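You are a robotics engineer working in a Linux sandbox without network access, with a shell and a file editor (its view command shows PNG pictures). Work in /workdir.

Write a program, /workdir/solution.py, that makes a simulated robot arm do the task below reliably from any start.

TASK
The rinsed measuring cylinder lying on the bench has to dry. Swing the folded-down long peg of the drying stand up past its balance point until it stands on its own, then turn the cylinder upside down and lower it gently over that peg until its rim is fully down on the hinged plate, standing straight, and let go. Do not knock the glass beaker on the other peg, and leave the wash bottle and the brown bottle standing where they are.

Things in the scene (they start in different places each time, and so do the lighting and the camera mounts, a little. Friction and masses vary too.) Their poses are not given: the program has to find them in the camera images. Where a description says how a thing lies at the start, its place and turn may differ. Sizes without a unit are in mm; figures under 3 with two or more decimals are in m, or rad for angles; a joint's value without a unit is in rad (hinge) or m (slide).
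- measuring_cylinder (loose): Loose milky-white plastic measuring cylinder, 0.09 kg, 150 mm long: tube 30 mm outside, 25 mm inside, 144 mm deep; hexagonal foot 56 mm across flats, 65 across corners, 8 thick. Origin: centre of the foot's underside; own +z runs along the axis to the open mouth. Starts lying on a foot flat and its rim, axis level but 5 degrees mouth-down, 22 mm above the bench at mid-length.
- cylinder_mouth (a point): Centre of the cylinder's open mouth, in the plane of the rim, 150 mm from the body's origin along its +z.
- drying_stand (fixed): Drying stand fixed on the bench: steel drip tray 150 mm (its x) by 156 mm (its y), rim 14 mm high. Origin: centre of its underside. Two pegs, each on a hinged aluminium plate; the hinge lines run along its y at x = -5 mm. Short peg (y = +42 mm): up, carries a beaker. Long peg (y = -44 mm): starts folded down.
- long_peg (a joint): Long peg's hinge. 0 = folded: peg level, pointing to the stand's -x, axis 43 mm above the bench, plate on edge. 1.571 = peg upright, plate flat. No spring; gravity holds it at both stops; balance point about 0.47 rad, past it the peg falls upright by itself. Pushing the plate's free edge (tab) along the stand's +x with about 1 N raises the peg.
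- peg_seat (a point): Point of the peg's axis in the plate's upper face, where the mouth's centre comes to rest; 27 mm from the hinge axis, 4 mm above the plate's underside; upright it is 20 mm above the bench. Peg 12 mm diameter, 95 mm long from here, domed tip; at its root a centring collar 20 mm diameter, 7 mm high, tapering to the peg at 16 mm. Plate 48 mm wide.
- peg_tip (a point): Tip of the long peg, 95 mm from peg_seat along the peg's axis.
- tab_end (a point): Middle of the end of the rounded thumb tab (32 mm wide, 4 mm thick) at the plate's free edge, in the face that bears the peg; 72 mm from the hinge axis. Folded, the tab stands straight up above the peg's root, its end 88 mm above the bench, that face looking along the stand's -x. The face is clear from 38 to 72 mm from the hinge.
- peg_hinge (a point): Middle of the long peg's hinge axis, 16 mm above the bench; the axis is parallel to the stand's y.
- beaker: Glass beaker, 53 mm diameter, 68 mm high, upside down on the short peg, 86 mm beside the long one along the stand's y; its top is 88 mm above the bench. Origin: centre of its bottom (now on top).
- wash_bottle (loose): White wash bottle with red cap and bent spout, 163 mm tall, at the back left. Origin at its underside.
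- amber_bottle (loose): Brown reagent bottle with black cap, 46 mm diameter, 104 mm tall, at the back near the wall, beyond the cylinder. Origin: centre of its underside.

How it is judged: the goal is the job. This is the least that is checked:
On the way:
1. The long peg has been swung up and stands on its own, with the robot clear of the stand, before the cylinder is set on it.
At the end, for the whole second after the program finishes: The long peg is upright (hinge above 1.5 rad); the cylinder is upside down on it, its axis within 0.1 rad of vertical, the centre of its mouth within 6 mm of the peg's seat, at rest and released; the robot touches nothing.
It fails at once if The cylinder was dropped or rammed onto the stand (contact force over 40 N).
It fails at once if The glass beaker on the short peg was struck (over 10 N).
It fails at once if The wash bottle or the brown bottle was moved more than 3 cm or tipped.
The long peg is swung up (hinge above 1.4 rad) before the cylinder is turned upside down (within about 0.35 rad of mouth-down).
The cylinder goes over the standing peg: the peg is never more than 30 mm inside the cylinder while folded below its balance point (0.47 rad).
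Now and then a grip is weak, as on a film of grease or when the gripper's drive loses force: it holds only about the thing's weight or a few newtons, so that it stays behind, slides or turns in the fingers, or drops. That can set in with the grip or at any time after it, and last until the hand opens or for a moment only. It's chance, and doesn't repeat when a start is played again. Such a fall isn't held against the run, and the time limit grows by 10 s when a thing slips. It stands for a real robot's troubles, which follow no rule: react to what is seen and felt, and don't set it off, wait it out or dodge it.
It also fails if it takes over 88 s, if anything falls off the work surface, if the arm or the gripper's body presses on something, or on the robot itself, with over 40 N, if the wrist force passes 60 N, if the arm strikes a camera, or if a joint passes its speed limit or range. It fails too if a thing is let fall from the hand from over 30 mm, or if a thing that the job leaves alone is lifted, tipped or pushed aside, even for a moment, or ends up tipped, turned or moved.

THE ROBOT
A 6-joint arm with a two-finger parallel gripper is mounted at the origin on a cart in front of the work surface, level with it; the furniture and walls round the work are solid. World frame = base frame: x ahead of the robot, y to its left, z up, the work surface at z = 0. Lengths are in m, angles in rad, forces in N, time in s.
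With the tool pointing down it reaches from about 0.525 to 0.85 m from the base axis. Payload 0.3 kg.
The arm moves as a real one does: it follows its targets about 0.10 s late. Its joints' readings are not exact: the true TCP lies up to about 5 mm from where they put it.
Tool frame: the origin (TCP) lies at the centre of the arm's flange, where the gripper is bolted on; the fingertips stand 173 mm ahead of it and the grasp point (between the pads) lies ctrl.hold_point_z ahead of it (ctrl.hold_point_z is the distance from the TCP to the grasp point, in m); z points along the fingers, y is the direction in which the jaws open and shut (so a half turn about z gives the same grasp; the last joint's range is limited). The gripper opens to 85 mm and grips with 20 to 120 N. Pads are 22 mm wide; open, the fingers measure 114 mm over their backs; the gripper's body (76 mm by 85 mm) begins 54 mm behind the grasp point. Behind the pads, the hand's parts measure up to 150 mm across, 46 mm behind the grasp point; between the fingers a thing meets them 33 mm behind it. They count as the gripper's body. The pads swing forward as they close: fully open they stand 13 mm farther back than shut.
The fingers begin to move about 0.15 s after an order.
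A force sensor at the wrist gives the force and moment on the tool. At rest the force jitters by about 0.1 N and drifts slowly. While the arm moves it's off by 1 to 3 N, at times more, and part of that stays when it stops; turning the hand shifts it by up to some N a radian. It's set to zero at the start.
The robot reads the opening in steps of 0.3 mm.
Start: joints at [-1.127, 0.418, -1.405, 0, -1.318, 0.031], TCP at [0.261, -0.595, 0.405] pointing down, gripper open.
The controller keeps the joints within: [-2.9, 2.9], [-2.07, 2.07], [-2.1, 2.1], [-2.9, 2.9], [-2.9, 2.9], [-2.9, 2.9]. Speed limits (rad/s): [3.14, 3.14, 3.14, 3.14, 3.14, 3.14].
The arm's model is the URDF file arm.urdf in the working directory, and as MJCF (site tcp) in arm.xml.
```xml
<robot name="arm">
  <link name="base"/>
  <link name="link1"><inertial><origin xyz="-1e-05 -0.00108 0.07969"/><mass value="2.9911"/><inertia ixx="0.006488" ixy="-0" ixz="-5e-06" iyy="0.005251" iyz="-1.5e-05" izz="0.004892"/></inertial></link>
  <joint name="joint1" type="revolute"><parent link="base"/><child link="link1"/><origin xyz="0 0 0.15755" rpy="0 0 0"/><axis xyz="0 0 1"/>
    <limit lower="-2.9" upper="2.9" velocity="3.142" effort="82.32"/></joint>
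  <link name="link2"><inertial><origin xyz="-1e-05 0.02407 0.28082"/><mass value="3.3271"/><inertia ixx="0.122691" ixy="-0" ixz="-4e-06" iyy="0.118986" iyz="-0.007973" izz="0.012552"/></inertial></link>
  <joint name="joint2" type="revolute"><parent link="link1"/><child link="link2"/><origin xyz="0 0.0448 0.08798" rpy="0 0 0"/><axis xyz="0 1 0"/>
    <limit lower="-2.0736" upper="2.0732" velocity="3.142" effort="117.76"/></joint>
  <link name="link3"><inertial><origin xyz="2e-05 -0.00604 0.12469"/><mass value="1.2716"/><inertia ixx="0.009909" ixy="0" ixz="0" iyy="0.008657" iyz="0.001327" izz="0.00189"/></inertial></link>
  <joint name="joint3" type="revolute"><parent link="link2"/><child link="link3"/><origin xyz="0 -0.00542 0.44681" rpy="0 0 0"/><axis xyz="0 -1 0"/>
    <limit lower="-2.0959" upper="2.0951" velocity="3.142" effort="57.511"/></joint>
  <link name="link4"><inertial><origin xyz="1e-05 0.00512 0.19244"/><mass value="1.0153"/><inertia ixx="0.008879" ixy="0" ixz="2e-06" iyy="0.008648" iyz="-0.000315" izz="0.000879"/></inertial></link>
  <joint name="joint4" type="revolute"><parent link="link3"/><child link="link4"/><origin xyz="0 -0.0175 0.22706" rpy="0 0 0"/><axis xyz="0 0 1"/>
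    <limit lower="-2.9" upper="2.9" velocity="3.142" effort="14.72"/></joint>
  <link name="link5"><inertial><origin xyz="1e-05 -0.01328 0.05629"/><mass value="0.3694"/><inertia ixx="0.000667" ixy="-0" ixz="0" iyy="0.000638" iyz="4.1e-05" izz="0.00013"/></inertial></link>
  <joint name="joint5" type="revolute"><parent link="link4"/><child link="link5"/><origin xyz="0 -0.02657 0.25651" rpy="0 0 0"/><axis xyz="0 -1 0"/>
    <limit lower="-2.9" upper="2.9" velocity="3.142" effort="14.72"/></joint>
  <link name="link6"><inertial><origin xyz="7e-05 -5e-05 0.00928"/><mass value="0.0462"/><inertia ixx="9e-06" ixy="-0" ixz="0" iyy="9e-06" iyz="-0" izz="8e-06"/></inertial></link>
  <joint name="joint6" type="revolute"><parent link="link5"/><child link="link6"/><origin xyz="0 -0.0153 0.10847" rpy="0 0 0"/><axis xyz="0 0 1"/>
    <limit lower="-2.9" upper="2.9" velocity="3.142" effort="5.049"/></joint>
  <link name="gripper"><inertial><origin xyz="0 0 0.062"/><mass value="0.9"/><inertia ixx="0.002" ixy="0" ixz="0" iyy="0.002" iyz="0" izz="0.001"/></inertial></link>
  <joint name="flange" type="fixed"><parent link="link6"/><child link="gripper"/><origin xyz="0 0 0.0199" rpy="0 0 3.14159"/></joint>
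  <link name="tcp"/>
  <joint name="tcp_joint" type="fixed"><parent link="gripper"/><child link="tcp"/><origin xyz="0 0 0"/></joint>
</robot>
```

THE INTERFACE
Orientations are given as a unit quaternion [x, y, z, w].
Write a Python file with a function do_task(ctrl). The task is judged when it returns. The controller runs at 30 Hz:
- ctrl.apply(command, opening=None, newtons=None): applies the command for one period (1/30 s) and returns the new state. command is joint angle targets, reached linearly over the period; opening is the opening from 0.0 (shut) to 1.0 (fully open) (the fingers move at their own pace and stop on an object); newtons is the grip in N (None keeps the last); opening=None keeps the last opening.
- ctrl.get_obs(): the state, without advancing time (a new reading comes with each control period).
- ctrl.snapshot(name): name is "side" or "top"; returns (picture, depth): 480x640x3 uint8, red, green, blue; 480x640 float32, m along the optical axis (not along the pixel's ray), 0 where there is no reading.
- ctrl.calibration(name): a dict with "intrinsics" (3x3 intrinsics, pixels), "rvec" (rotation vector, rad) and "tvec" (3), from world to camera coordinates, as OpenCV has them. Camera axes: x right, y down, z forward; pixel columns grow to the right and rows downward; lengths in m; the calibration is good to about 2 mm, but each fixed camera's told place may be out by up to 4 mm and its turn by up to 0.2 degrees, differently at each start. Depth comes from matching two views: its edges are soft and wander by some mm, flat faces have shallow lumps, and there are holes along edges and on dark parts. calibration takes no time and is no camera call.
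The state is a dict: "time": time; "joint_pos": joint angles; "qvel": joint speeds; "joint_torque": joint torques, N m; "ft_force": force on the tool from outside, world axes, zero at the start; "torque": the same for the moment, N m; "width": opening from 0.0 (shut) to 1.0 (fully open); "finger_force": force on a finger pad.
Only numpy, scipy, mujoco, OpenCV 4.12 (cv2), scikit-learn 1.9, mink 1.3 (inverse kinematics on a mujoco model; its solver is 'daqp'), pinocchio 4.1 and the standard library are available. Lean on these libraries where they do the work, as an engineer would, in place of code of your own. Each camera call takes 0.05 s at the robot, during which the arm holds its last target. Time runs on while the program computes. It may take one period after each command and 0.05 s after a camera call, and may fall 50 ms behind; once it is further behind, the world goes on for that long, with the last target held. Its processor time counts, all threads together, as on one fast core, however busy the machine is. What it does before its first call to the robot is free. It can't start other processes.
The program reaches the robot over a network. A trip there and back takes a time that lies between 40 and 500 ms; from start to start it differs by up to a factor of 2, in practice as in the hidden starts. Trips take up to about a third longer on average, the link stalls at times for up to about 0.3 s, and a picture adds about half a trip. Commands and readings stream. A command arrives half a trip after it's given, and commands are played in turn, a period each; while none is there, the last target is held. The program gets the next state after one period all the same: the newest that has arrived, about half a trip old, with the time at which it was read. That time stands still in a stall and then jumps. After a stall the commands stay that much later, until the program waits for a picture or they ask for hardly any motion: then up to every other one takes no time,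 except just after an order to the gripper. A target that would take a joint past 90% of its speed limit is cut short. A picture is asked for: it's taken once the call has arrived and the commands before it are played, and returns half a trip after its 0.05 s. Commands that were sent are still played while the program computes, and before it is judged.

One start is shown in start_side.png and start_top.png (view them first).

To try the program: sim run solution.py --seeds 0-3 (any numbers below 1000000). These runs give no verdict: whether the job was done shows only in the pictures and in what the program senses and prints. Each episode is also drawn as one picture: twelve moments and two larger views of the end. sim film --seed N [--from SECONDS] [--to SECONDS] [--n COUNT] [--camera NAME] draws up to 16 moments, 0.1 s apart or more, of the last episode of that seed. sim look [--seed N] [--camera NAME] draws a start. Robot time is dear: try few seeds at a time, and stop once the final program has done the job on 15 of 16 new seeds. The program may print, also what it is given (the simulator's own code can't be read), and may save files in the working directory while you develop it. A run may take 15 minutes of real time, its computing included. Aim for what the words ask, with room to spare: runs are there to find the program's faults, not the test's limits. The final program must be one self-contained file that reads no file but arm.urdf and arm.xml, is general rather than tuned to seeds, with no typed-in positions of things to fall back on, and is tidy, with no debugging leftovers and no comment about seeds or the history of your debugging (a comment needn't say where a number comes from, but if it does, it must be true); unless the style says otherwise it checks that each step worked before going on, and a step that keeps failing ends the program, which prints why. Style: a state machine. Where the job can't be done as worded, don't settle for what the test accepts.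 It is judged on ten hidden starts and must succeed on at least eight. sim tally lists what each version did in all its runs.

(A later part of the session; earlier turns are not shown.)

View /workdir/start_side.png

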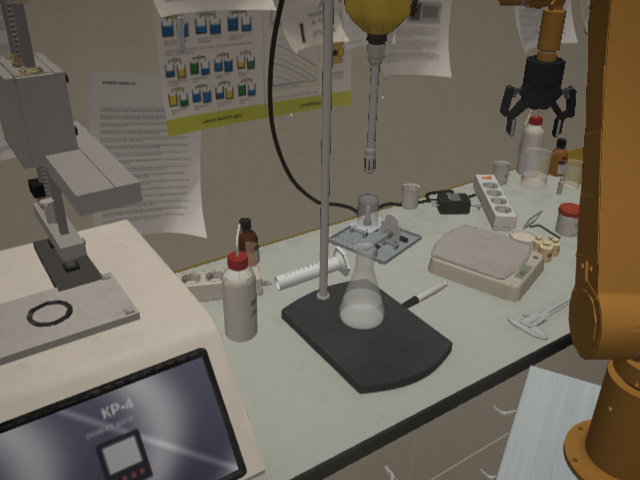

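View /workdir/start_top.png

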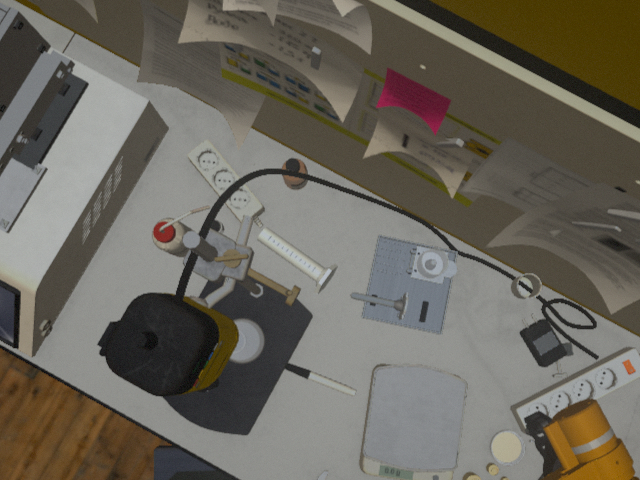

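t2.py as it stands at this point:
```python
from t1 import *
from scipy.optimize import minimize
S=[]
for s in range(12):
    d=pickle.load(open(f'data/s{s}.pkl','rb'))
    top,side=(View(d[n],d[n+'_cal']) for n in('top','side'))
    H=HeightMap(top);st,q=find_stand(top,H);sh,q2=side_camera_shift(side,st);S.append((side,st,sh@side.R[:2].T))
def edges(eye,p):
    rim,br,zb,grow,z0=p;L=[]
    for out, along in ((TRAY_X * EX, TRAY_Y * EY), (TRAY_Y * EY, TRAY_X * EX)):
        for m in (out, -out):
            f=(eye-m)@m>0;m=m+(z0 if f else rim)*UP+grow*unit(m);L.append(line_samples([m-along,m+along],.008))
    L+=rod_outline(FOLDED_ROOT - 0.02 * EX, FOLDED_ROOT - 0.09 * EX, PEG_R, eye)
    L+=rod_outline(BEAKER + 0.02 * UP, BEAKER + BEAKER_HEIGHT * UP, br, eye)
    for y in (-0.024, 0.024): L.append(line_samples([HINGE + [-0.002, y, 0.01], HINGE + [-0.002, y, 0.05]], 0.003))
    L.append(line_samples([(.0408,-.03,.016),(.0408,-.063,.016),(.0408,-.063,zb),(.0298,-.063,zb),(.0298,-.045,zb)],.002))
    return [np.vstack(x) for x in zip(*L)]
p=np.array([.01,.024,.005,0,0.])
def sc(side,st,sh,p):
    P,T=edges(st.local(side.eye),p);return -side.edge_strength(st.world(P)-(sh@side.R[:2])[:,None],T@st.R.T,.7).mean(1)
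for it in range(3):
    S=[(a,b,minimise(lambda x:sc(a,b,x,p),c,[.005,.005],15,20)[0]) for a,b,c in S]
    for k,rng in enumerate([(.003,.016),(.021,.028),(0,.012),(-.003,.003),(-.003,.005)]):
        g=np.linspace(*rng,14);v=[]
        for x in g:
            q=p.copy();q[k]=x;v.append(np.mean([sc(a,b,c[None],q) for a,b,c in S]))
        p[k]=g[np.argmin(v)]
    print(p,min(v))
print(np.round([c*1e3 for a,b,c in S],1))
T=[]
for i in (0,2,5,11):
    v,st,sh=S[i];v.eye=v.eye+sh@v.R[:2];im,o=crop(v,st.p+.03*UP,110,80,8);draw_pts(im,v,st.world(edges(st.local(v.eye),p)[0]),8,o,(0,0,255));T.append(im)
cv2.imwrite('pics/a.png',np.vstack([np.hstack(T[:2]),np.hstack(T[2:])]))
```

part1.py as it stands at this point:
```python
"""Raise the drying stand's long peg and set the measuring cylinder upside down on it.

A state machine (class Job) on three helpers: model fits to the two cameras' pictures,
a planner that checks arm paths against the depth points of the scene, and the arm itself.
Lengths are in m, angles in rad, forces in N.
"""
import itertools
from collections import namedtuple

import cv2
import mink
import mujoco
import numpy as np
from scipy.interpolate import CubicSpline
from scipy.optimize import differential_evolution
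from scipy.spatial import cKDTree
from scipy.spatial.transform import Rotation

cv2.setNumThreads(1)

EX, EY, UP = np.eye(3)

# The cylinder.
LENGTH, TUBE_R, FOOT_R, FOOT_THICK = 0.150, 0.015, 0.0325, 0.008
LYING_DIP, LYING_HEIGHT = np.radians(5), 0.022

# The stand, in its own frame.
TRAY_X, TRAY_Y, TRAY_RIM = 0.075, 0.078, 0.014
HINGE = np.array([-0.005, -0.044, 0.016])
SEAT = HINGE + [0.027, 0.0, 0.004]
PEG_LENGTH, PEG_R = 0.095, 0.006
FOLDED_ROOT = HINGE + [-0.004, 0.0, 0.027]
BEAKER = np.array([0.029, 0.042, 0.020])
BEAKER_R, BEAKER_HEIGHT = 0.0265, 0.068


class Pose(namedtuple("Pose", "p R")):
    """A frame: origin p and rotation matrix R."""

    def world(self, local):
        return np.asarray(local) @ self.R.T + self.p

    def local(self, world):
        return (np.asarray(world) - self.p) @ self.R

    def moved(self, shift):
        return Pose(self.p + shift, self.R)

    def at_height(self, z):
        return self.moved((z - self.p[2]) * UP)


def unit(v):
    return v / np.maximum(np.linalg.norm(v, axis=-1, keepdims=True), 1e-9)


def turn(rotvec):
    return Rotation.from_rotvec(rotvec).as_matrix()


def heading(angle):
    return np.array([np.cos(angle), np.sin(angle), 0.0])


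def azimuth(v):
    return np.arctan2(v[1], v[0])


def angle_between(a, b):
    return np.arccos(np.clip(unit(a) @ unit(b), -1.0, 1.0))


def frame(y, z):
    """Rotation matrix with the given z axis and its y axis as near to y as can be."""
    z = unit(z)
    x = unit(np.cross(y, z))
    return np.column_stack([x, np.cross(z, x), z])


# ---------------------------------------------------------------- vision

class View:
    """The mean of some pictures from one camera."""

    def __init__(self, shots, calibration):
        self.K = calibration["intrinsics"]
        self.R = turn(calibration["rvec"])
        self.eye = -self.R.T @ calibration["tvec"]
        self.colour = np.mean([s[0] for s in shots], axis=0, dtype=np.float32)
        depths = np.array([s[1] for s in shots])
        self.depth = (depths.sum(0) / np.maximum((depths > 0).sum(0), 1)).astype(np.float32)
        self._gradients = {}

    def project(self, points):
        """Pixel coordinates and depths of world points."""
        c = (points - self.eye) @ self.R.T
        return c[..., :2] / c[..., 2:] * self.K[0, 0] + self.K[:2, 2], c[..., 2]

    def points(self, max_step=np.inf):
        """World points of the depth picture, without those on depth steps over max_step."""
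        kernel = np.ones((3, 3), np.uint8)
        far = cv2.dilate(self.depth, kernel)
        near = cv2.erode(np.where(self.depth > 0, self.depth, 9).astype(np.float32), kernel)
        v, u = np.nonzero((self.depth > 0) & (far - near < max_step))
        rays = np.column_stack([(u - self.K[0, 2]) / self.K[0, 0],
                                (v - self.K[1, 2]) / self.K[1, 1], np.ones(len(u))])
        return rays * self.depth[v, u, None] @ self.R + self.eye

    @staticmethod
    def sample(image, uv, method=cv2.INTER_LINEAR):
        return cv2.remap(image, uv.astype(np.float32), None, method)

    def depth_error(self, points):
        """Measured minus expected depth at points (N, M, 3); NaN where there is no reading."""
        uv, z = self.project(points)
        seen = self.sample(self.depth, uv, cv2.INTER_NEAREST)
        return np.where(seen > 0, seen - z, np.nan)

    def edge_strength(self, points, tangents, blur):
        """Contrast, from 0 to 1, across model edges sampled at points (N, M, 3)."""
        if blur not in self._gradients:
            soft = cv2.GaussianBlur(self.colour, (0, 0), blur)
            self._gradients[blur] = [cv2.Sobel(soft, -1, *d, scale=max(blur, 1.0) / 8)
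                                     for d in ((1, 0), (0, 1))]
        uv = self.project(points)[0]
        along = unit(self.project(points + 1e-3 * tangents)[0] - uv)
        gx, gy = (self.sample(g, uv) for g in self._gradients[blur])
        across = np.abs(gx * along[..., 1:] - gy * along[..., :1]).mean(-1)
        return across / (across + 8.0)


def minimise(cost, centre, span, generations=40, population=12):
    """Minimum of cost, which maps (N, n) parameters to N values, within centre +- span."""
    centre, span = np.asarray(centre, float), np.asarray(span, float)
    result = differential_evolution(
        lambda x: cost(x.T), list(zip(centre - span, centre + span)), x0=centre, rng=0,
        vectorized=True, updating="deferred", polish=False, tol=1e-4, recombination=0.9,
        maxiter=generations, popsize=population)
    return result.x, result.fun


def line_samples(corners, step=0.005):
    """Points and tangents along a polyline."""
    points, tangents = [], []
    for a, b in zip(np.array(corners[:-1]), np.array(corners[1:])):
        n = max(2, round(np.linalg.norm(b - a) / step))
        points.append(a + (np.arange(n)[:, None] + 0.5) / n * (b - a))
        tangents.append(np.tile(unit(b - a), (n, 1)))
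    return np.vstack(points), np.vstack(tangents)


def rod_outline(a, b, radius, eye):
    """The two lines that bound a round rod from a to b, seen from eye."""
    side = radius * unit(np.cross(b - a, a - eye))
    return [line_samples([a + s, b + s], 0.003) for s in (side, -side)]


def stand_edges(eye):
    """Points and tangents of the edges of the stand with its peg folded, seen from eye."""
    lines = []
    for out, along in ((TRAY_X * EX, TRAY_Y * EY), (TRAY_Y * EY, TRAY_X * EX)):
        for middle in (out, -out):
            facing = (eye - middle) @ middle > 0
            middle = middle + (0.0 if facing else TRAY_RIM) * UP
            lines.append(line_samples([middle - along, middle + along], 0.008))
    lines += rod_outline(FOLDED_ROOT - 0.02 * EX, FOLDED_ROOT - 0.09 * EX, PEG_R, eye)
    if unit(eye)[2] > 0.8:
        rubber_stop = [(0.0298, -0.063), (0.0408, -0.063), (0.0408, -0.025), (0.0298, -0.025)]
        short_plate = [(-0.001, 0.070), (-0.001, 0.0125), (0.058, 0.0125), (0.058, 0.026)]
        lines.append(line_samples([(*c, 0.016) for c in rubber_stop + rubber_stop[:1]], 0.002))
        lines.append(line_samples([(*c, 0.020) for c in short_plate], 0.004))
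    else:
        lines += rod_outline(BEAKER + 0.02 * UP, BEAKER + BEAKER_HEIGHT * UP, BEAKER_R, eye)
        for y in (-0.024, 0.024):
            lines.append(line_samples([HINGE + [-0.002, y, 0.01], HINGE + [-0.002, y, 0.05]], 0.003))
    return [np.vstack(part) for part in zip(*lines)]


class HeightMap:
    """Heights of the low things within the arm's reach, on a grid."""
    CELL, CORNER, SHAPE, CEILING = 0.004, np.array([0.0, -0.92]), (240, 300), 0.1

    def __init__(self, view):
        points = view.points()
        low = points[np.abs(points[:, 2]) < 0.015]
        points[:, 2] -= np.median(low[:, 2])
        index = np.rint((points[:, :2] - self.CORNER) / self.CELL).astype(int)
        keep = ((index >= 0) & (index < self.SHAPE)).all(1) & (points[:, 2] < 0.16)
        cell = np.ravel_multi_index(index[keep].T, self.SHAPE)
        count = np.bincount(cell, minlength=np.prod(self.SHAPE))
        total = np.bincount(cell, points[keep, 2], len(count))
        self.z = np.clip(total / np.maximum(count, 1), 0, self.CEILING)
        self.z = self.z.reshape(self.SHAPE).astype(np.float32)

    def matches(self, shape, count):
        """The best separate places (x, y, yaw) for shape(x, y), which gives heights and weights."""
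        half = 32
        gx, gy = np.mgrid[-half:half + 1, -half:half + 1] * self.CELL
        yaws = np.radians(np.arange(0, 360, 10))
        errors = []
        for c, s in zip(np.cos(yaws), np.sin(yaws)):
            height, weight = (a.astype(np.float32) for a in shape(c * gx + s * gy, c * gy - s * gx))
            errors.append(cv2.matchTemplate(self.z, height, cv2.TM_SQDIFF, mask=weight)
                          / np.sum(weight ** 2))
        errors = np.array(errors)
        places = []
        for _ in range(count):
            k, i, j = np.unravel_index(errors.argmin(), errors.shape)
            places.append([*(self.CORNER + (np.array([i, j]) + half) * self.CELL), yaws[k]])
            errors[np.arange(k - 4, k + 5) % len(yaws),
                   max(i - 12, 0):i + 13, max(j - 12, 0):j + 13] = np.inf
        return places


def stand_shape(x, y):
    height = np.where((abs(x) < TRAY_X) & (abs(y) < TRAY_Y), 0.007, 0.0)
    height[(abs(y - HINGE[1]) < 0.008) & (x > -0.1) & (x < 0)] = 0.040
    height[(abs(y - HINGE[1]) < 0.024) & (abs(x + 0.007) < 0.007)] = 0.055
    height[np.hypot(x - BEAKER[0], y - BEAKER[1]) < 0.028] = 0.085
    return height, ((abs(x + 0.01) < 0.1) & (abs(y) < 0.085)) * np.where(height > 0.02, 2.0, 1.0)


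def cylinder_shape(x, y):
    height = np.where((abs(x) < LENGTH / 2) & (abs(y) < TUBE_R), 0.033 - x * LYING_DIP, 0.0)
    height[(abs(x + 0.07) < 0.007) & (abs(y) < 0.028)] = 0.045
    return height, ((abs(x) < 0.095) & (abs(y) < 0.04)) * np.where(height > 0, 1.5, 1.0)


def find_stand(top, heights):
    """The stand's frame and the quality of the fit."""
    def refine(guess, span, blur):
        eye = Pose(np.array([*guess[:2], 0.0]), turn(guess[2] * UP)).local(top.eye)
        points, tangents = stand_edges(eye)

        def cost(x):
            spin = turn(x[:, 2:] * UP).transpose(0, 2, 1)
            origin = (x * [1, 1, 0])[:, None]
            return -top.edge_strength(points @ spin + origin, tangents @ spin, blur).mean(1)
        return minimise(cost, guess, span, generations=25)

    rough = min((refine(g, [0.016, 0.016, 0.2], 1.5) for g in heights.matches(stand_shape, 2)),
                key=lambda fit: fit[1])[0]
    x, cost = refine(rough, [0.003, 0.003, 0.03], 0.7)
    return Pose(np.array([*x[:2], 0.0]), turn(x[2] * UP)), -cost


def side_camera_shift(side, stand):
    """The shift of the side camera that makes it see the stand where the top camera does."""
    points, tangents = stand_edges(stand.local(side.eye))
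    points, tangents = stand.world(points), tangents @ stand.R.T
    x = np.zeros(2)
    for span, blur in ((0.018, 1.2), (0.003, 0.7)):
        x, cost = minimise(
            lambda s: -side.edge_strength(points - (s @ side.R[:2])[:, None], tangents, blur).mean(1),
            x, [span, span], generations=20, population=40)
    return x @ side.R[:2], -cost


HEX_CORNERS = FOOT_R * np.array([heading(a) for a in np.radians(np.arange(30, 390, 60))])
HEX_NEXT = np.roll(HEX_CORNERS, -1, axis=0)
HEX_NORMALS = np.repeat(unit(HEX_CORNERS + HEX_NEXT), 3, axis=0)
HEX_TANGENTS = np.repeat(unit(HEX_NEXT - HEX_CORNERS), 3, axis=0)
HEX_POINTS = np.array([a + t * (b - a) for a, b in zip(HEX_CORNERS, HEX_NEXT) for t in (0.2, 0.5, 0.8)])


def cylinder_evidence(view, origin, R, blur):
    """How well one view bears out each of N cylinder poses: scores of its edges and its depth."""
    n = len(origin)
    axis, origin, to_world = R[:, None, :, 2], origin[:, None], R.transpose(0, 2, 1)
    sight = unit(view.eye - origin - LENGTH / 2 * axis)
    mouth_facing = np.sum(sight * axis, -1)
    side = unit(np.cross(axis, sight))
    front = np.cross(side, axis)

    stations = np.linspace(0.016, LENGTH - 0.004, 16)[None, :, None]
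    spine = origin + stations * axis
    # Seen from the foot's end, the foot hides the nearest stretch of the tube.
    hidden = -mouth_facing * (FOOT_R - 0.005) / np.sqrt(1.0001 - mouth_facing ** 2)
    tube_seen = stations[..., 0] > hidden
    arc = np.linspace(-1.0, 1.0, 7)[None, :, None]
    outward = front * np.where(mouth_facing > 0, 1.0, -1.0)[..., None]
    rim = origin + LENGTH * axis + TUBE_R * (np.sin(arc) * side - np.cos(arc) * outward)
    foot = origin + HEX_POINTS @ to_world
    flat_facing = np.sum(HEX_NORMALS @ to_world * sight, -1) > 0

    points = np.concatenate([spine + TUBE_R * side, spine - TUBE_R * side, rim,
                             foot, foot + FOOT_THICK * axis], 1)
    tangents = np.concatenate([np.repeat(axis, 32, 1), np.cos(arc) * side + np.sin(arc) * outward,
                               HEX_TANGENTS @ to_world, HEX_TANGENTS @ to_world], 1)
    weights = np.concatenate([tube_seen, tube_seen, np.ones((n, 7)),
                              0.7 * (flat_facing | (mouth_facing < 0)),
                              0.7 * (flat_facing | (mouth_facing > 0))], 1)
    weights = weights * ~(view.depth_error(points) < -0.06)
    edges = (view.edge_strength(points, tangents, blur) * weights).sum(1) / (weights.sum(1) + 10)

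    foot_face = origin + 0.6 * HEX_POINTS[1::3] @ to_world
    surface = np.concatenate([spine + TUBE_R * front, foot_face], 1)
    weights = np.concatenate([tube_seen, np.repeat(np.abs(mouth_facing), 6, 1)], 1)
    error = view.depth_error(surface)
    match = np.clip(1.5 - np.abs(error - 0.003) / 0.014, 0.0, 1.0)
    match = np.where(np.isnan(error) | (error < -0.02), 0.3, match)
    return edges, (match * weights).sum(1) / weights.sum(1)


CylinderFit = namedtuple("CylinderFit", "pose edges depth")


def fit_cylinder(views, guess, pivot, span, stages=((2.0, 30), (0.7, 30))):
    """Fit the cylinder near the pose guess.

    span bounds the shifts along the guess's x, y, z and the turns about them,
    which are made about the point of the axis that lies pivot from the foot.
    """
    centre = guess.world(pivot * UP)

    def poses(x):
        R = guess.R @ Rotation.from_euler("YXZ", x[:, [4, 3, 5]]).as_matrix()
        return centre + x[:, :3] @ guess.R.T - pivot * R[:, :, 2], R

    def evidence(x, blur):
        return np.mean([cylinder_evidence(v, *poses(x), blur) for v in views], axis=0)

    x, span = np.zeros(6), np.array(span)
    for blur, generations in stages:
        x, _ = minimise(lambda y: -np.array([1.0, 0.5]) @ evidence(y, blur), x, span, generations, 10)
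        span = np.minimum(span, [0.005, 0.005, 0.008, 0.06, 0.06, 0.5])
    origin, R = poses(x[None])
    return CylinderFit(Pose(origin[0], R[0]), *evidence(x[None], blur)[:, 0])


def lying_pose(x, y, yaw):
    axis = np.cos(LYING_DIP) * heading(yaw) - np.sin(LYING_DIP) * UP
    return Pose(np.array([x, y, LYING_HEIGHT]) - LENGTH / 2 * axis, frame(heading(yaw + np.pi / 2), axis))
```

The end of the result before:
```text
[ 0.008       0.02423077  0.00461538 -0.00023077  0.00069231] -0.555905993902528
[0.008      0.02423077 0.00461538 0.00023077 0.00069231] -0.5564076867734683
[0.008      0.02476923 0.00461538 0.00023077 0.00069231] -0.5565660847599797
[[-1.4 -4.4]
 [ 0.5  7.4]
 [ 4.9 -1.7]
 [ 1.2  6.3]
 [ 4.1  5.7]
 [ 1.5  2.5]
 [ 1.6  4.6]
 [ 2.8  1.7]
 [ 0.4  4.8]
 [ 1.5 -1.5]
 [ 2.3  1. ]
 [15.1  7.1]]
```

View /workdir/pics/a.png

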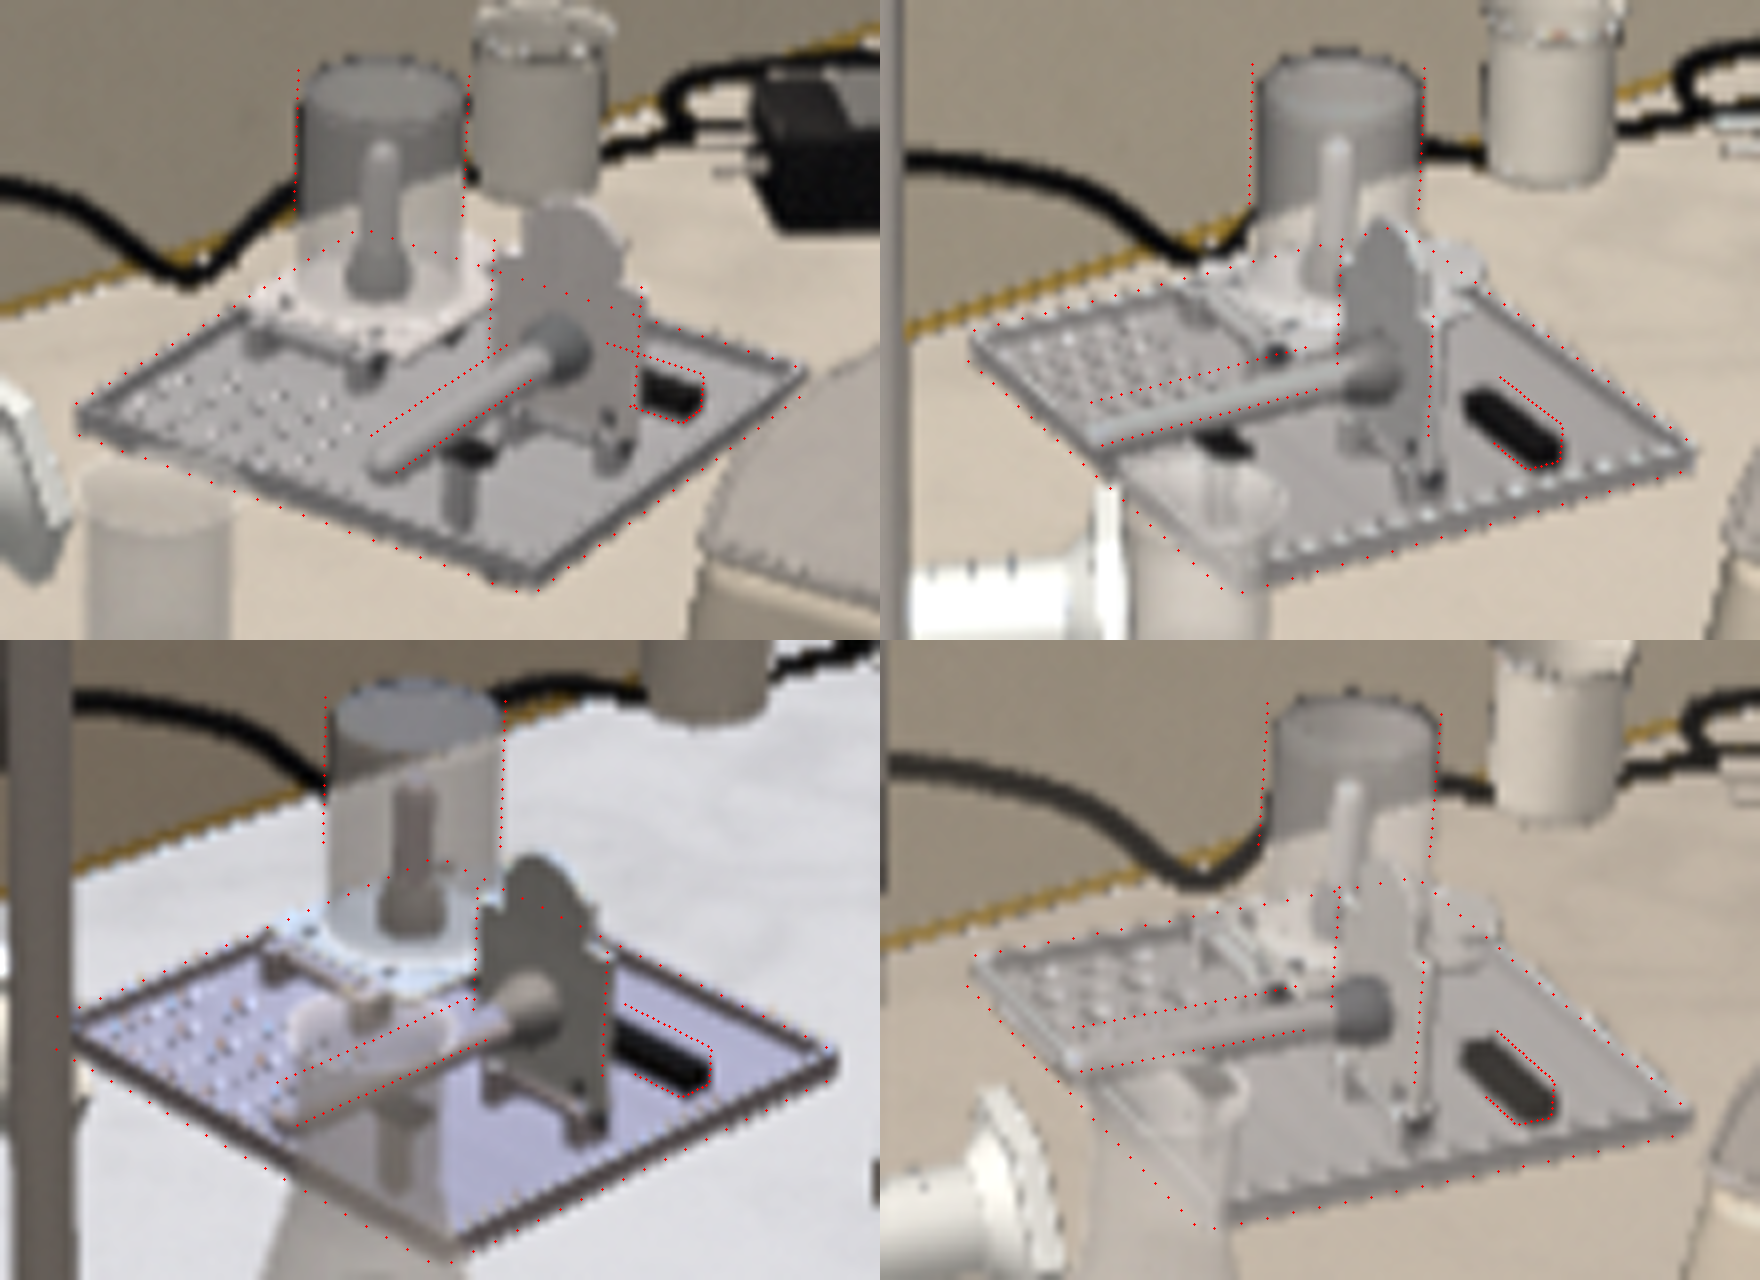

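```bash
cd /workdir; sed -i 's/p=np.array(\[.01,.024,.005,0,0.\])/p=np.array([.014,.0245,.009,0,0.006])/; s/(0,.012),(-.003,.003),(-.003,.005)/(0,.013),(-.003,.003),(-.003,.01)/; s/c,\[.005,.005\]/c,[.007,.007]/' t2.py; OMP_NUM_THREADS=1 python t2.py
```

View /workdir/pics/a.png

```text
[ 0.014       0.02476923  0.01       -0.00023077  0.006     ] -0.5769925366280205
[ 0.014       0.02476923  0.01       -0.00069231  0.006     ] -0.5775289335418313
[ 0.014       0.02476923  0.01       -0.00069231  0.006     ] -0.5777227288029837
[[ -2.3 -10.1]
 [ -0.9   2.2]
 [  4.6  -6.7]
 [  0.4   0.5]
 [  4.    1.5]
 [  1.5  -2.1]
 [  0.8  -1.9]
 [  2.8  -2.9]
 [ -0.2  -0.8]
 [  0.2  -7.3]
 [  2.3  -3.9]
 [ 14.5   2.5]]
```

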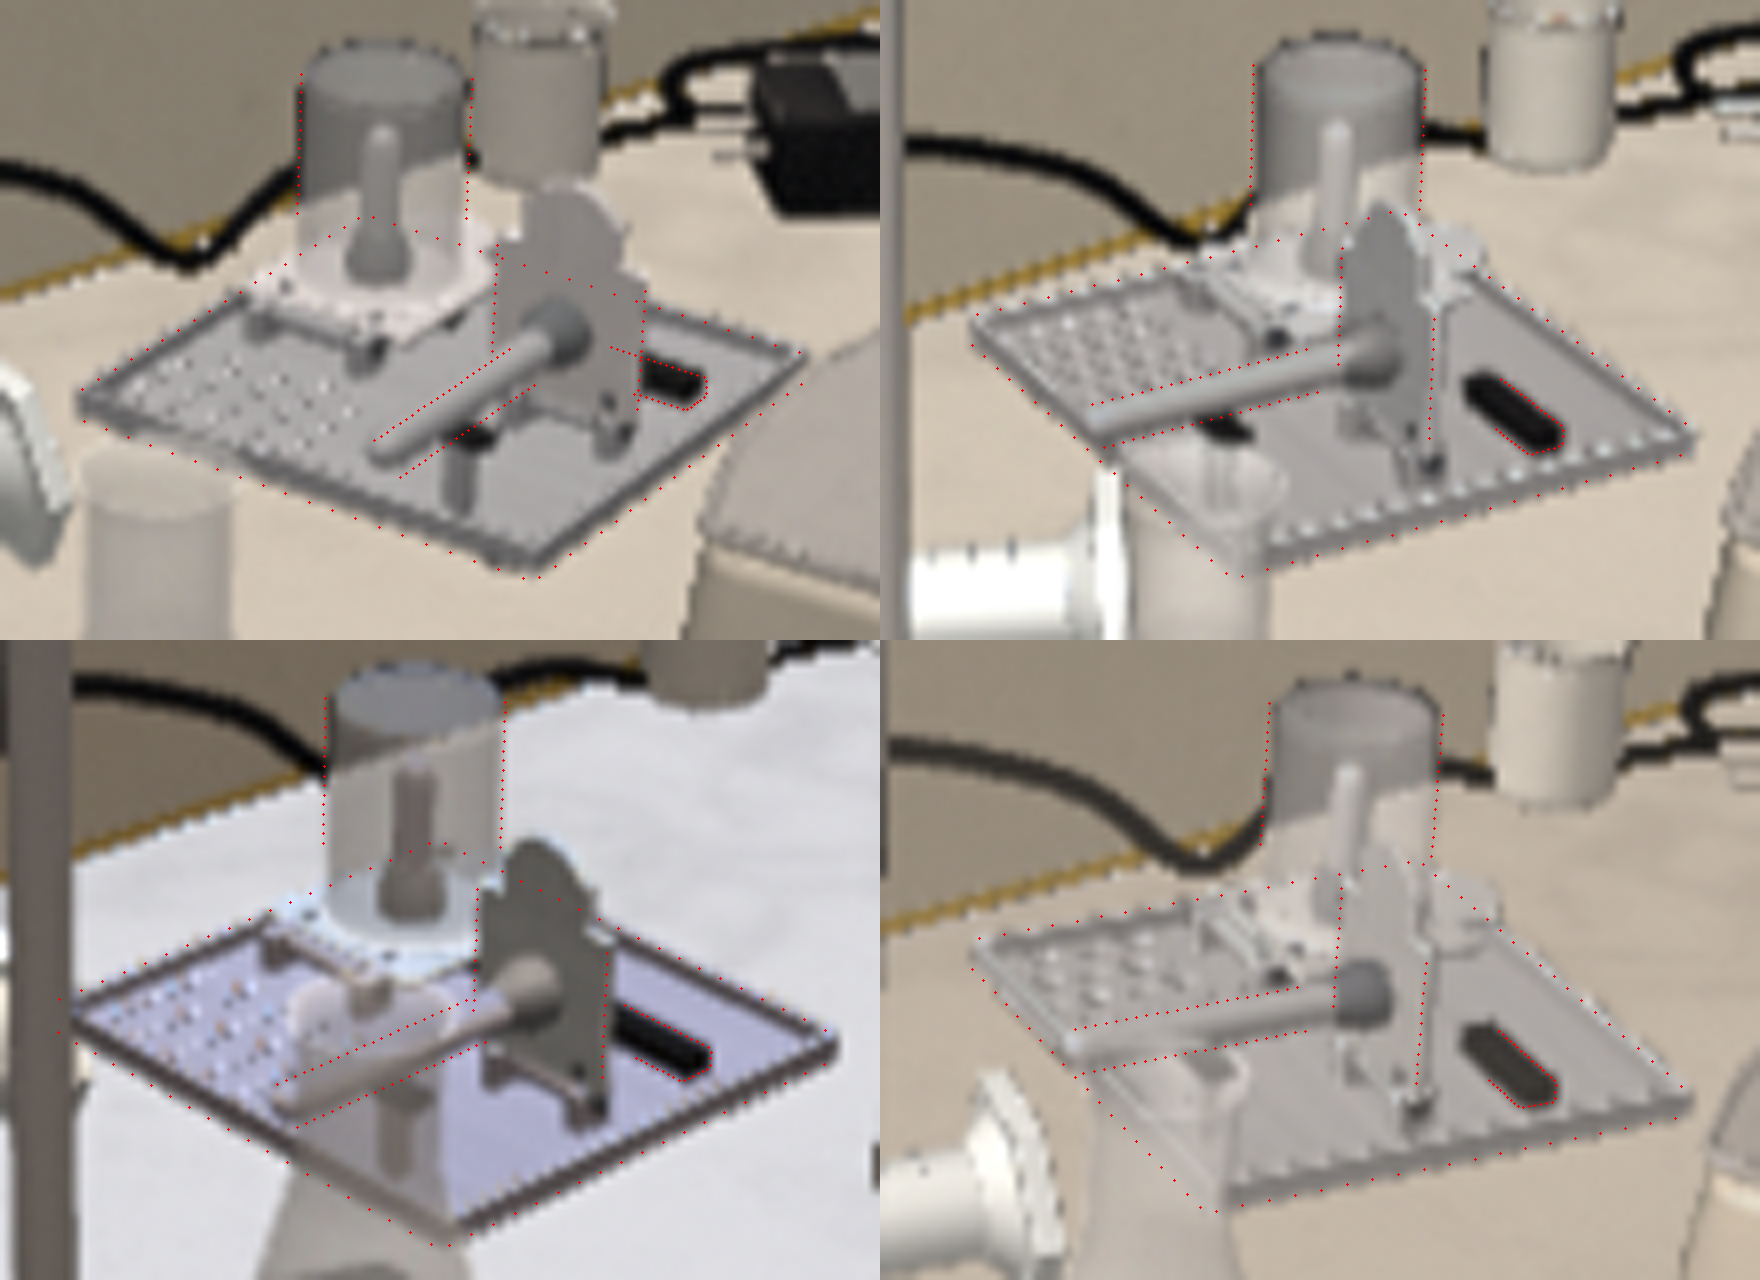

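```bash
cd /workdir; python - <<'E'
s=open('part1.py').read()
s=s.replace("TRAY_X, TRAY_Y, TRAY_RIM = 0.075, 0.078, 0.014","TRAY_X, TRAY_Y, TRAY_FEET, TRAY_RIM = 0.0745, 0.0775, 0.006, 0.014")
s=s.replace("(0.0 if facing else TRAY_RIM)","(TRAY_FEET if facing else TRAY_RIM)")
s=s.replace("BEAKER_R, BEAKER_HEIGHT = 0.0265, 0.068","BEAKER_WALL_R, BEAKER_HEIGHT = 0.0248, 0.068")
s=s.replace("""BEAKER_R, eye)
""","""BEAKER_WALL_R, eye)
        rubber_stop = [(0.0408, -0.030, 0.016), (0.0408, -0.063, 0.016), (0.0408, -0.063, 0.010),
                       (0.0298, -0.063, 0.010), (0.0298, -0.045, 0.010)]
        lines.append(line_samples(rubber_stop, 0.002))
""")
s=s.replace("((0.018, 1.2), (0.003, 0.7))","((0.022, 1.2), (0.003, 0.7))")
open('part1.py','w').write(s)
E
cat > part2.py <<'E'


def peg_evidence(view, stand):
    """Edge contrast along the long peg's outline if it were upright, and if it were folded."""
    scores = []
    for root, direction in ((SEAT, UP), (FOLDED_ROOT, -EX)):
        ends = stand.world([root + 0.02 * direction, root + 0.09 * direction])
        points, tangents = (np.vstack(a) for a in zip(*rod_outline(*ends, PEG_R, view.eye)))
        scores.append(view.edge_strength(points[None], tangents[None], 0.7).mean())
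    return scores


# ---------------------------------------------------------------- planning

JOINT_LIMITS = np.array([2.9, 2.07, 2.1, 2.9, 2.9, 2.9]) - 0.04
FULL_OPENING = 0.085
POINTING_DOWN = np.diag([1.0, -1.0, -1.0])


class Unreachable(Exception):
    pass


def swing_and_twist(R):
    """A hand's orientation as its swing away from straight down and its twist before that."""
    swing = unit(np.cross(-UP, R[:, 2])) * angle_between(-UP, R[:, 2])
    return swing, azimuth(turn(-swing) @ R[:, 0])


def hand_spheres(opening):
    """Spheres (x, y, z, radius) that cover the hand, about the grasp point."""
    half = opening / 2
    fingers = [(0, half + 0.006, 0.005, 0.011), (0, half + 0.008, -0.015, 0.014),
               (0, half / 2 + 0.030, -0.042, 0.022), (0, 0.040, -0.070, 0.024)]
    body = [(0, 0, z, 0.044) for z in (-0.09, -0.115, -0.14)]
    return np.array(fingers + [(x, -y, z, r) for x, y, z, r in fingers] + body)


def cylinder_spheres(pose):
    stations = [(0.004, FOOT_R)] + [(s, TUBE_R + 0.002) for s in np.linspace(0.04, 0.135, 5)]
    return np.array([(*pose.world(s * UP), r) for s, r in stations])


class Planner:
    """Joint paths for straight moves of the grasp point, and their distance from obstacles."""

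    def __init__(self):
        self.model = mujoco.MjModel.from_xml_path("arm.xml")
        self.configuration = mink.Configuration(self.model)
        self.task = mink.FrameTask("tcp", "site", position_cost=1.0, orientation_cost=0.3)
        self.data = mujoco.MjData(self.model)
        self.hold = 0.0
        self.obstacles = None

    def hand(self, q):
        self.data.qpos[:] = q
        mujoco.mj_kinematics(self.model, self.data)
        R = self.data.site_xmat[0].reshape(3, 3).copy()
        return Pose(self.data.site_xpos[0] + self.hold * R[:, 2], R)

    def solve(self, q, pose):
        self.configuration.update(q)
        self.task.set_target(mink.SE3.from_rotation_and_translation(
            mink.SO3.from_matrix(pose.R), pose.world(-self.hold * UP)))
        for _ in range(12):
            step = mink.solve_ik(self.configuration, [self.task], 1.0, "daqp", damping=1e-6, limits=[])
            self.configuration.integrate_inplace(step, 1.0)
            if np.abs(step).max() < 2e-3:
                return self.configuration.q
        raise Unreachable

    def leg(self, q, goal):
        """Joint path from q to the hand pose goal. The last joint's limits are left to the caller."""
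        start = self.hand(q)
        (swing0, twist0), (swing1, twist1) = swing_and_twist(start.R), swing_and_twist(goal.R)
        twist = (twist1 - twist0 + np.pi) % (2 * np.pi) - np.pi
        size = max(np.linalg.norm(goal.p - start.p) / 0.03, np.linalg.norm(swing1 - swing0) / 0.12,
                   abs(twist) / 0.4)
        path = [q]
        for s in np.linspace(0, 1, int(size) + 3)[1:]:
            R = turn(swing0 + s * (swing1 - swing0)) @ turn((twist0 + s * twist) * UP) @ POINTING_DOWN
            path.append(self.solve(path[-1], Pose(start.p + s * (goal.p - start.p), R)))
        path = np.array(path)
        if (np.abs(path) > JOINT_LIMITS)[:, :5].any() or np.abs(np.diff(path, axis=0)).max() > 0.8:
            raise Unreachable
        return path

    def legs(self, q, goals):
        paths = []
        for goal in goals:
            paths.append(self.leg(paths[-1][-1] if paths else q, goal))
        return paths

    def spheres(self, q, tool_spheres):
        """World spheres that cover the arm at q and what it carries."""
        hand = self.hand(q)
        joints = self.data.xpos[[2, 3, 5, 7]]
        arm = [np.column_stack([np.linspace(a, b, n), np.full(n, r)])
               for a, b, n, r in zip(joints, joints[1:], (9, 14, 4), (0.065, 0.05, 0.045))]
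        return np.vstack(arm + [np.column_stack([hand.world(tool_spheres[:, :3]), tool_spheres[:, 3]])])

    def see_obstacles(self, views, q, cylinder):
        """Take what stands above the bench, except the robot and the cylinder, as obstacles."""
        points = np.vstack([view.points(max_step=0.04) for view in views])
        points = points[(points[:, 2] > 0.016) & (np.hypot(*points[:, :2].T) < 1.0)]
        _, first = np.unique(np.rint(points / 0.008) @ [1e6, 1e3, 1], return_index=True)
        points = points[first]
        ignored = np.vstack([self.spheres(q, hand_spheres(FULL_OPENING)) + [0, 0, 0, 0.06],
                             cylinder_spheres(cylinder) + [0, 0, 0, 0.014], [0, 0, 0.1, 0.22]])
        near = cKDTree(points).query_ball_point(ignored[:, :3], ignored[:, 3])
        self.obstacles = cKDTree(np.delete(points, np.concatenate(near).astype(int), axis=0))

    def clearance(self, path, tool_spheres):
        spheres = np.vstack([self.spheres(q, tool_spheres) for q in path])
        distance = self.obstacles.query(spheres[:, :3], k=[2], distance_upper_bound=0.11)[0][:, 0]
        return min(np.min(distance - spheres[:, 3]), 0.045)


def with_extra_twist(paths, index, angle):
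    """The paths with the last joint turned further by angle during paths[index]."""
    paths = [path.copy() for path in paths]
    paths[index][:, 5] += np.linspace(0, angle, len(paths[index]))
    for path in paths[index + 1:]:
        path[:, 5] += angle
    return paths


def twist_allowed(paths):
    return all(np.abs(path[:, 5]).max() < JOINT_LIMITS[5] for path in paths)


# ---------------------------------------------------------------- the arm

PERIOD = 1 / 30


class Arm:
    """Streams joint targets and keeps the newest reading."""

    def __init__(self, ctrl, planner):
        self.ctrl, self.planner = ctrl, planner
        self.state = ctrl.get_obs()
        self.q = np.array(self.state["joint_pos"])

    @property
    def hand(self):
        return self.planner.hand(self.q)

    @property
    def width(self):
        return self.state["width"] * FULL_OPENING

    def send(self, q, **gripper):
        self.q = np.array(q)
        self.state = self.ctrl.apply(self.q, **gripper)

    def fingers(self, opening, newtons=None):
        self.send(self.q, opening=opening / FULL_OPENING, newtons=newtons)

    def wait(self, seconds):
        """Hold still; returns the mean wrist force."""
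        forces = []
        for _ in range(max(1, round(seconds / PERIOD))):
            self.send(self.q)
            forces.append(self.state["ft_force"])
        return np.mean(forces, axis=0)

    def settle(self):
        """Wait until the readings show the arm at its target."""
        for _ in range(30):
            self.send(self.q)
            if (np.abs(self.state["joint_pos"] - self.q).max() < 0.004
                    and np.abs(self.state["qvel"]).max() < 0.03):
                return

    def wait_for_fingers(self):
        """Wait until the fingers have carried out an order and stopped."""
        ordered, widths = self.state["time"], {}
        for _ in range(75):
            self.send(self.q)
            now = self.state["time"]
            widths[now] = self.width
            recent = [w for t, w in widths.items() if t > now - 0.2]
            if now > ordered + 0.7 and len(recent) > 2 and np.ptp(recent) < 0.0005:
                return

    def follow(self, path, speed=0.25, stop=None):
        """Run along a joint path with a smooth start and end. False if stop() cut it short."""
        travel = np.linalg.norm(self.planner.hand(path[-1]).p - self.planner.hand(path[0]).p)
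        swing = np.abs(np.diff(path, axis=0)).max(0) * (len(path) - 1)
        seconds = max(travel / speed, np.max(swing / [0.7, 0.7, 0.8, 1.0, 1.0, 1.2]), 0.2) + 0.3
        spline = CubicSpline(np.linspace(0, 1, len(path)), path)
        for t in np.linspace(0, 1, int(seconds / PERIOD) + 2)[1:]:
            self.send(spline(t * t * (3 - 2 * t)))
            if stop and stop():
                return False
        return True

    def move(self, goal, speed=0.25, stop=None):
        path = self.planner.leg(self.q, goal)
        if not twist_allowed([path]):
            raise Unreachable
        return self.follow(path, speed, stop)

    def feel(self, shift, speed, limit, zero=None):
        """Move by shift until the wrist force changes by limit. True if it did.

        speed is a function of the distance gone. The move pauses while the readings stall.
        """
        path = self.planner.leg(self.q, self.hand.moved(shift))
        length = np.linalg.norm(shift)
        spline = CubicSpline(np.linspace(0, length, len(path)), path)
        if zero is None:
            zero = self.wait(0.15)
        gone, pace, stale = 0.0, 0.0, 0
        while gone < length:
            wanted = min(speed(gone), np.sqrt(0.3 * (length - gone)) + 0.002) if stale < 2 else 0.0
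            pace = min(wanted, pace + 0.2 * PERIOD)
            gone = min(gone + pace * PERIOD, length)
            before = self.state["time"]
            self.send(spline(gone))
            stale = stale + 1 if self.state["time"] == before else 0
            if np.linalg.norm(self.state["ft_force"] - zero) > limit:
                reached = self.planner.hand(self.state["joint_pos"]).p - self.planner.hand(path[0]).p
                self.send(spline(np.clip(reached @ unit(shift), 0.0, gone)))
                return True
        return False


# ---------------------------------------------------------------- the job

FINGERTIP = 0.0183          # ahead of the grasp point, with the fingers shut
GRIP = 40.0
APPROACH_OPENING = 0.066
PEG_TOP = SEAT[2] + PEG_LENGTH

GraspPlan = namedtuple("GraspPlan", "paths held approach clearance")


class Failed(Exception):
    pass


def inverted_hand(held, mouth, approach):
    """The hand pose that holds the cylinder mouth-down at mouth, pointing along azimuth approach."""
    R = frame(heading(approach), -UP) @ frame(UP, held.R[:, 2]).T
    return Pose(mouth - R @ held.world(LENGTH * UP), R)


def in_hand(hand, pose):
    return Pose(hand.local(pose.p), hand.R.T @ pose.R)


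def in_world(hand, pose):
    return Pose(hand.world(pose.p), hand.R @ pose.R)


class Job:
    """Each state is a method that does one step, checks it, and returns the next state."""

    def __init__(self, ctrl, planner):
        self.ctrl, self.planner = ctrl, planner
        self.arm = Arm(ctrl, planner)
        self.home = self.arm.hand
        self.side_shift = np.zeros(3)

    def run(self):
        state = self.survey
        while state:
            print(f"{self.arm.state['time']:5.1f} s  {state.__name__}")
            state = state()

    def look(self, count=1):
        views = [View([self.ctrl.snapshot(name) for _ in range(count)], self.ctrl.calibration(name))
                 for name in ("top", "side")]
        views[1].eye += self.side_shift
        return views

    def survey(self):
        self.arm.fingers(0.0, 20.0)
        top, side = self.look(2)
        heights = HeightMap(top)
        self.stand, quality = find_stand(top, heights)
        self.side_shift, side_quality = side_camera_shift(side, self.stand)
        side.eye += self.side_shift
        fit = fit_cylinder([top], lying_pose(*heights.matches(cylinder_shape, 1)[0]), LENGTH / 2,
                           [0.001, 0.012, 0.015, 0.2, 0.01, 0.02])
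        self.cylinder = fit.pose
        self.planner.see_obstacles([top, side], self.arm.q, self.cylinder)
        print(self.stand.p, quality, self.side_shift, side_quality, fit.pose.p, fit[1:])
        return self.raise_peg

    def raise_peg(self):
        arm, stand = self.arm, self.stand
        low = 0.069 + FINGERTIP
        start = stand.world([HINGE[0] - 0.034, HINGE[1], low])
        R = min((frame(sign * stand.R[:, 1], -UP) for sign in (1, -1)),
                key=lambda R: angle_between(R[:, 1], arm.hand.R[:, 1]))
        arm.move(Pose(start, R).at_height(0.16))
        arm.settle()
        print(arm.feel((low - 0.16) * UP, lambda s: 0.08, 8.0))
        print(arm.feel(0.098 * stand.R[:, 0], lambda s: 0.05, 10.0))
        arm.move(arm.hand.at_height(0.20), 0.15)
        arm.settle()
        views = self.look()
        print([peg_evidence(v, stand) for v in views])
        return self.grasp

    def plan_grasp(self):
        cylinder, planner = self.cylinder, self.planner
        axis = cylinder.R[:, 2]
        ahead = heading(azimuth(axis))
        seat = self.stand.world(SEAT)
        best = None
        for lean, turned in itertools.product(np.radians([20, 10, 0]), np.radians([65, 80, 50])):
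            R = frame(np.cross(UP, ahead), np.sin(lean) * ahead - np.cos(lean) * UP)
            grasp = Pose(cylinder.world(0.056 * UP) - 0.006 * R[:, 2], R)
            held = in_hand(grasp, cylinder)
            approach = azimuth(seat) + turned
            lifted = grasp.at_height(0.16).moved(-0.02 * heading(azimuth(grasp.p)))
            over = Pose(lifted.at_height(0.19).p, inverted_hand(held, seat, approach).R)
            hover = inverted_hand(held, seat + 0.15 * UP, approach)
            try:
                paths = planner.legs(self.arm.q, [
                    grasp.moved(-0.12 * R[:, 2]), grasp.moved(-0.045 * R[:, 2]), grasp, lifted, over,
                    over.at_height(hover.p[2]), hover, inverted_hand(held, seat, approach)])
            except Unreachable:
                print('unreachable', lean, turned)
                continue
            for halves, wholes in itertools.product((0, 1, -1, 2, -2), (0, 1, -1)):
                option = with_extra_twist(with_extra_twist(paths, 0, halves * np.pi), 4, wholes * 2 * np.pi)
                if not twist_allowed(option):
                    continue
                carried = in_hand(planner.hand(option[2][-1]), cylinder)
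                loaded = np.vstack([hand_spheres(2 * TUBE_R), cylinder_spheres(carried)])
                c = [planner.clearance(np.vstack(option[:3]), hand_spheres(APPROACH_OPENING)),
                     planner.clearance(np.vstack(option[4:7]), loaded),
                     planner.clearance(option[7], hand_spheres(2 * TUBE_R)[[2, 3, 6, 7, 8, 9, 10]])]
                print(lean, turned, halves, wholes, np.round(c, 3), option[2][-1].round(2), option[-1][-1].round(2))
                if best is None or min(c) > best.clearance + 0.003:
                    best = GraspPlan(option, carried, approach, min(c))
            if best and best.clearance > 0.02:
                break
        return best

    def grasp(self):
        arm = self.arm
        arm.fingers(APPROACH_OPENING)
        self.plan = plan = self.plan_grasp()
        arm.follow(plan.paths[0])
        arm.follow(plan.paths[1])
        arm.settle()
        print(arm.feel(self.planner.hand(plan.paths[2][-1]).p - arm.hand.p, lambda s: 0.04 if s < 0.032 else 0.015, 8.0))
        arm.fingers(0.0, GRIP)
        arm.wait_for_fingers()
        print(arm.width, arm.state["finger_force"])
        self.held = in_hand(arm.hand, self.cylinder)
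        return self.turn_over

    def turn_over(self):
        arm, plan = self.arm, self.plan
        arm.move(self.planner.hand(plan.paths[3][-1]), 0.15)
        for path in plan.paths[4:7]:
            arm.follow(path, 0.2)
        return self.align

    def measure_held(self, span):
        self.arm.settle()
        hand = self.arm.hand
        guess = in_world(hand, self.held)
        fit = fit_cylinder(self.look(), guess, guess.local(hand.p)[2], span)
        self.held = in_hand(hand, fit.pose)
        print('held', (guess.local(fit.pose.world(LENGTH * UP)) - LENGTH * UP).round(4), (guess.R.T @ fit.pose.R[:, 2]).round(3), np.round(fit[1:], 2),
              'mouth', (self.stand.local(fit.pose.world(LENGTH * UP)) - SEAT).round(4), self.arm.width)
        return fit

    def align(self):
        arm, seat = self.arm, self.stand.world(SEAT)
        self.measure_held([0.02, 0.015, 0.05, 0.015, 0.5, 0.5])
        arm.move(inverted_hand(self.held, seat + (PEG_LENGTH + 0.012) * UP, self.plan.approach), 0.1)
        self.measure_held([0.006, 0.006, 0.01, 0.005, 0.06, 0.3])
        arm.move(inverted_hand(self.held, seat + (PEG_LENGTH + 0.008) * UP, self.plan.approach), 0.1)
        return self.lower

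    def lower(self):
        arm = self.arm
        arm.settle()
        print(arm.feel(-0.078 * UP, lambda s: 0.01 if s < 0.018 else 0.04, 5.0))
        self.measure_held([0.006, 0.006, 0.01, 0.005, 0.06, 0.3])
        print(arm.feel(-0.033 * UP, lambda s: 0.012 if s < 0.016 else 0.004, 6.0))
        self.measure_held([0.006, 0.006, 0.01, 0.005, 0.06, 0.3])
        return self.release

    def release(self):
        arm = self.arm
        arm.fingers(APPROACH_OPENING)
        arm.wait_for_fingers()
        arm.move(arm.hand.moved(-0.08 * heading(self.plan.approach) + 0.02 * UP), 0.1)
        arm.settle()
        self.look()


def do_task(ctrl):
    planner = Planner()
    planner.hold = ctrl.hold_point_z
    Job(ctrl, planner).run()
E
cat > devtail.py <<'E'

import pickle
_task = do_task
class Rec:
    def __init__(s, c): s.c=c; s.hold_point_z=c.hold_point_z; s.log=[]; s.shots=[]
    def apply(s, q, **k):
        o=s.c.apply(q, **k); s.log.append((np.array(q),k,o)); return o
    def get_obs(s): return s.c.get_obs()
    def calibration(s,n): return s.c.calibration(n)
    def snapshot(s,n):
        r=s.c.snapshot(n); s.shots.append((n,len(s.log),r)); return r
def do_task(ctrl):
    r=Rec(ctrl)
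    try: _task(r)
    finally:
        cal={n:ctrl.calibration(n) for n in('top','side')}
        k=int(abs(cal['top']['tvec'][0])*1e7); print('KEY',k)
        pickle.dump(dict(log=r.log,shots=r.shots,cal=cal),open('data/k%d.pkl'%k,'wb'))
E
cat > go.sh <<'E'
cat part1.py part2.py > solution.py; cat solution.py devtail.py > dev.py
sim run dev.py --seeds $1 | tee log
python - <<'P'
import re,os
for b in re.split(r'(?m)^seed ',open('log').read())[1:]:
    m=re.search(r'KEY (\d+)',b)
    if m: os.rename(f'data/k{m[1]}.pkl','data/r%s.pkl'%b.split(':')[0])
P
E
cat part1.py part2.py > solution.py
cat > fake.py <<'E'
import pickle,sys,time,numpy as np
import solution as S
class Fake:
    hold_point_z=.1547
    def __init__(s,k): s.d=pickle.load(open(f'data/s{k}.pkl','rb'));s.q=np.array([-1.127, 0.418, -1.405, 0, -1.318, 0.031]);s.t=0
    def get_obs(s): return dict(time=s.t,joint_pos=s.q,qvel=np.zeros(6),ft_force=np.zeros(3),width=.35,finger_force=40)
    def apply(s,q,**k): s.q=q;s.t+=1/30;return s.get_obs()
    def snapshot(s,n): return s.d[n][np.random.randint(3)]
    def calibration(s,n): return s.d[n+'_cal']
if __name__=='__main__':
  for k in range(12):
    P=S.Planner();P.hold=.1547;j=S.Job(Fake(k),P);t=time.process_time();j.survey();t1=time.process_time();j.raise_peg();t2=time.process_time();p=j.plan_grasp();print(k,'>>',p.clearance,t1-t,time.process_time()-t2)
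E
OMP_NUM_THREADS=1 python fake.py
```

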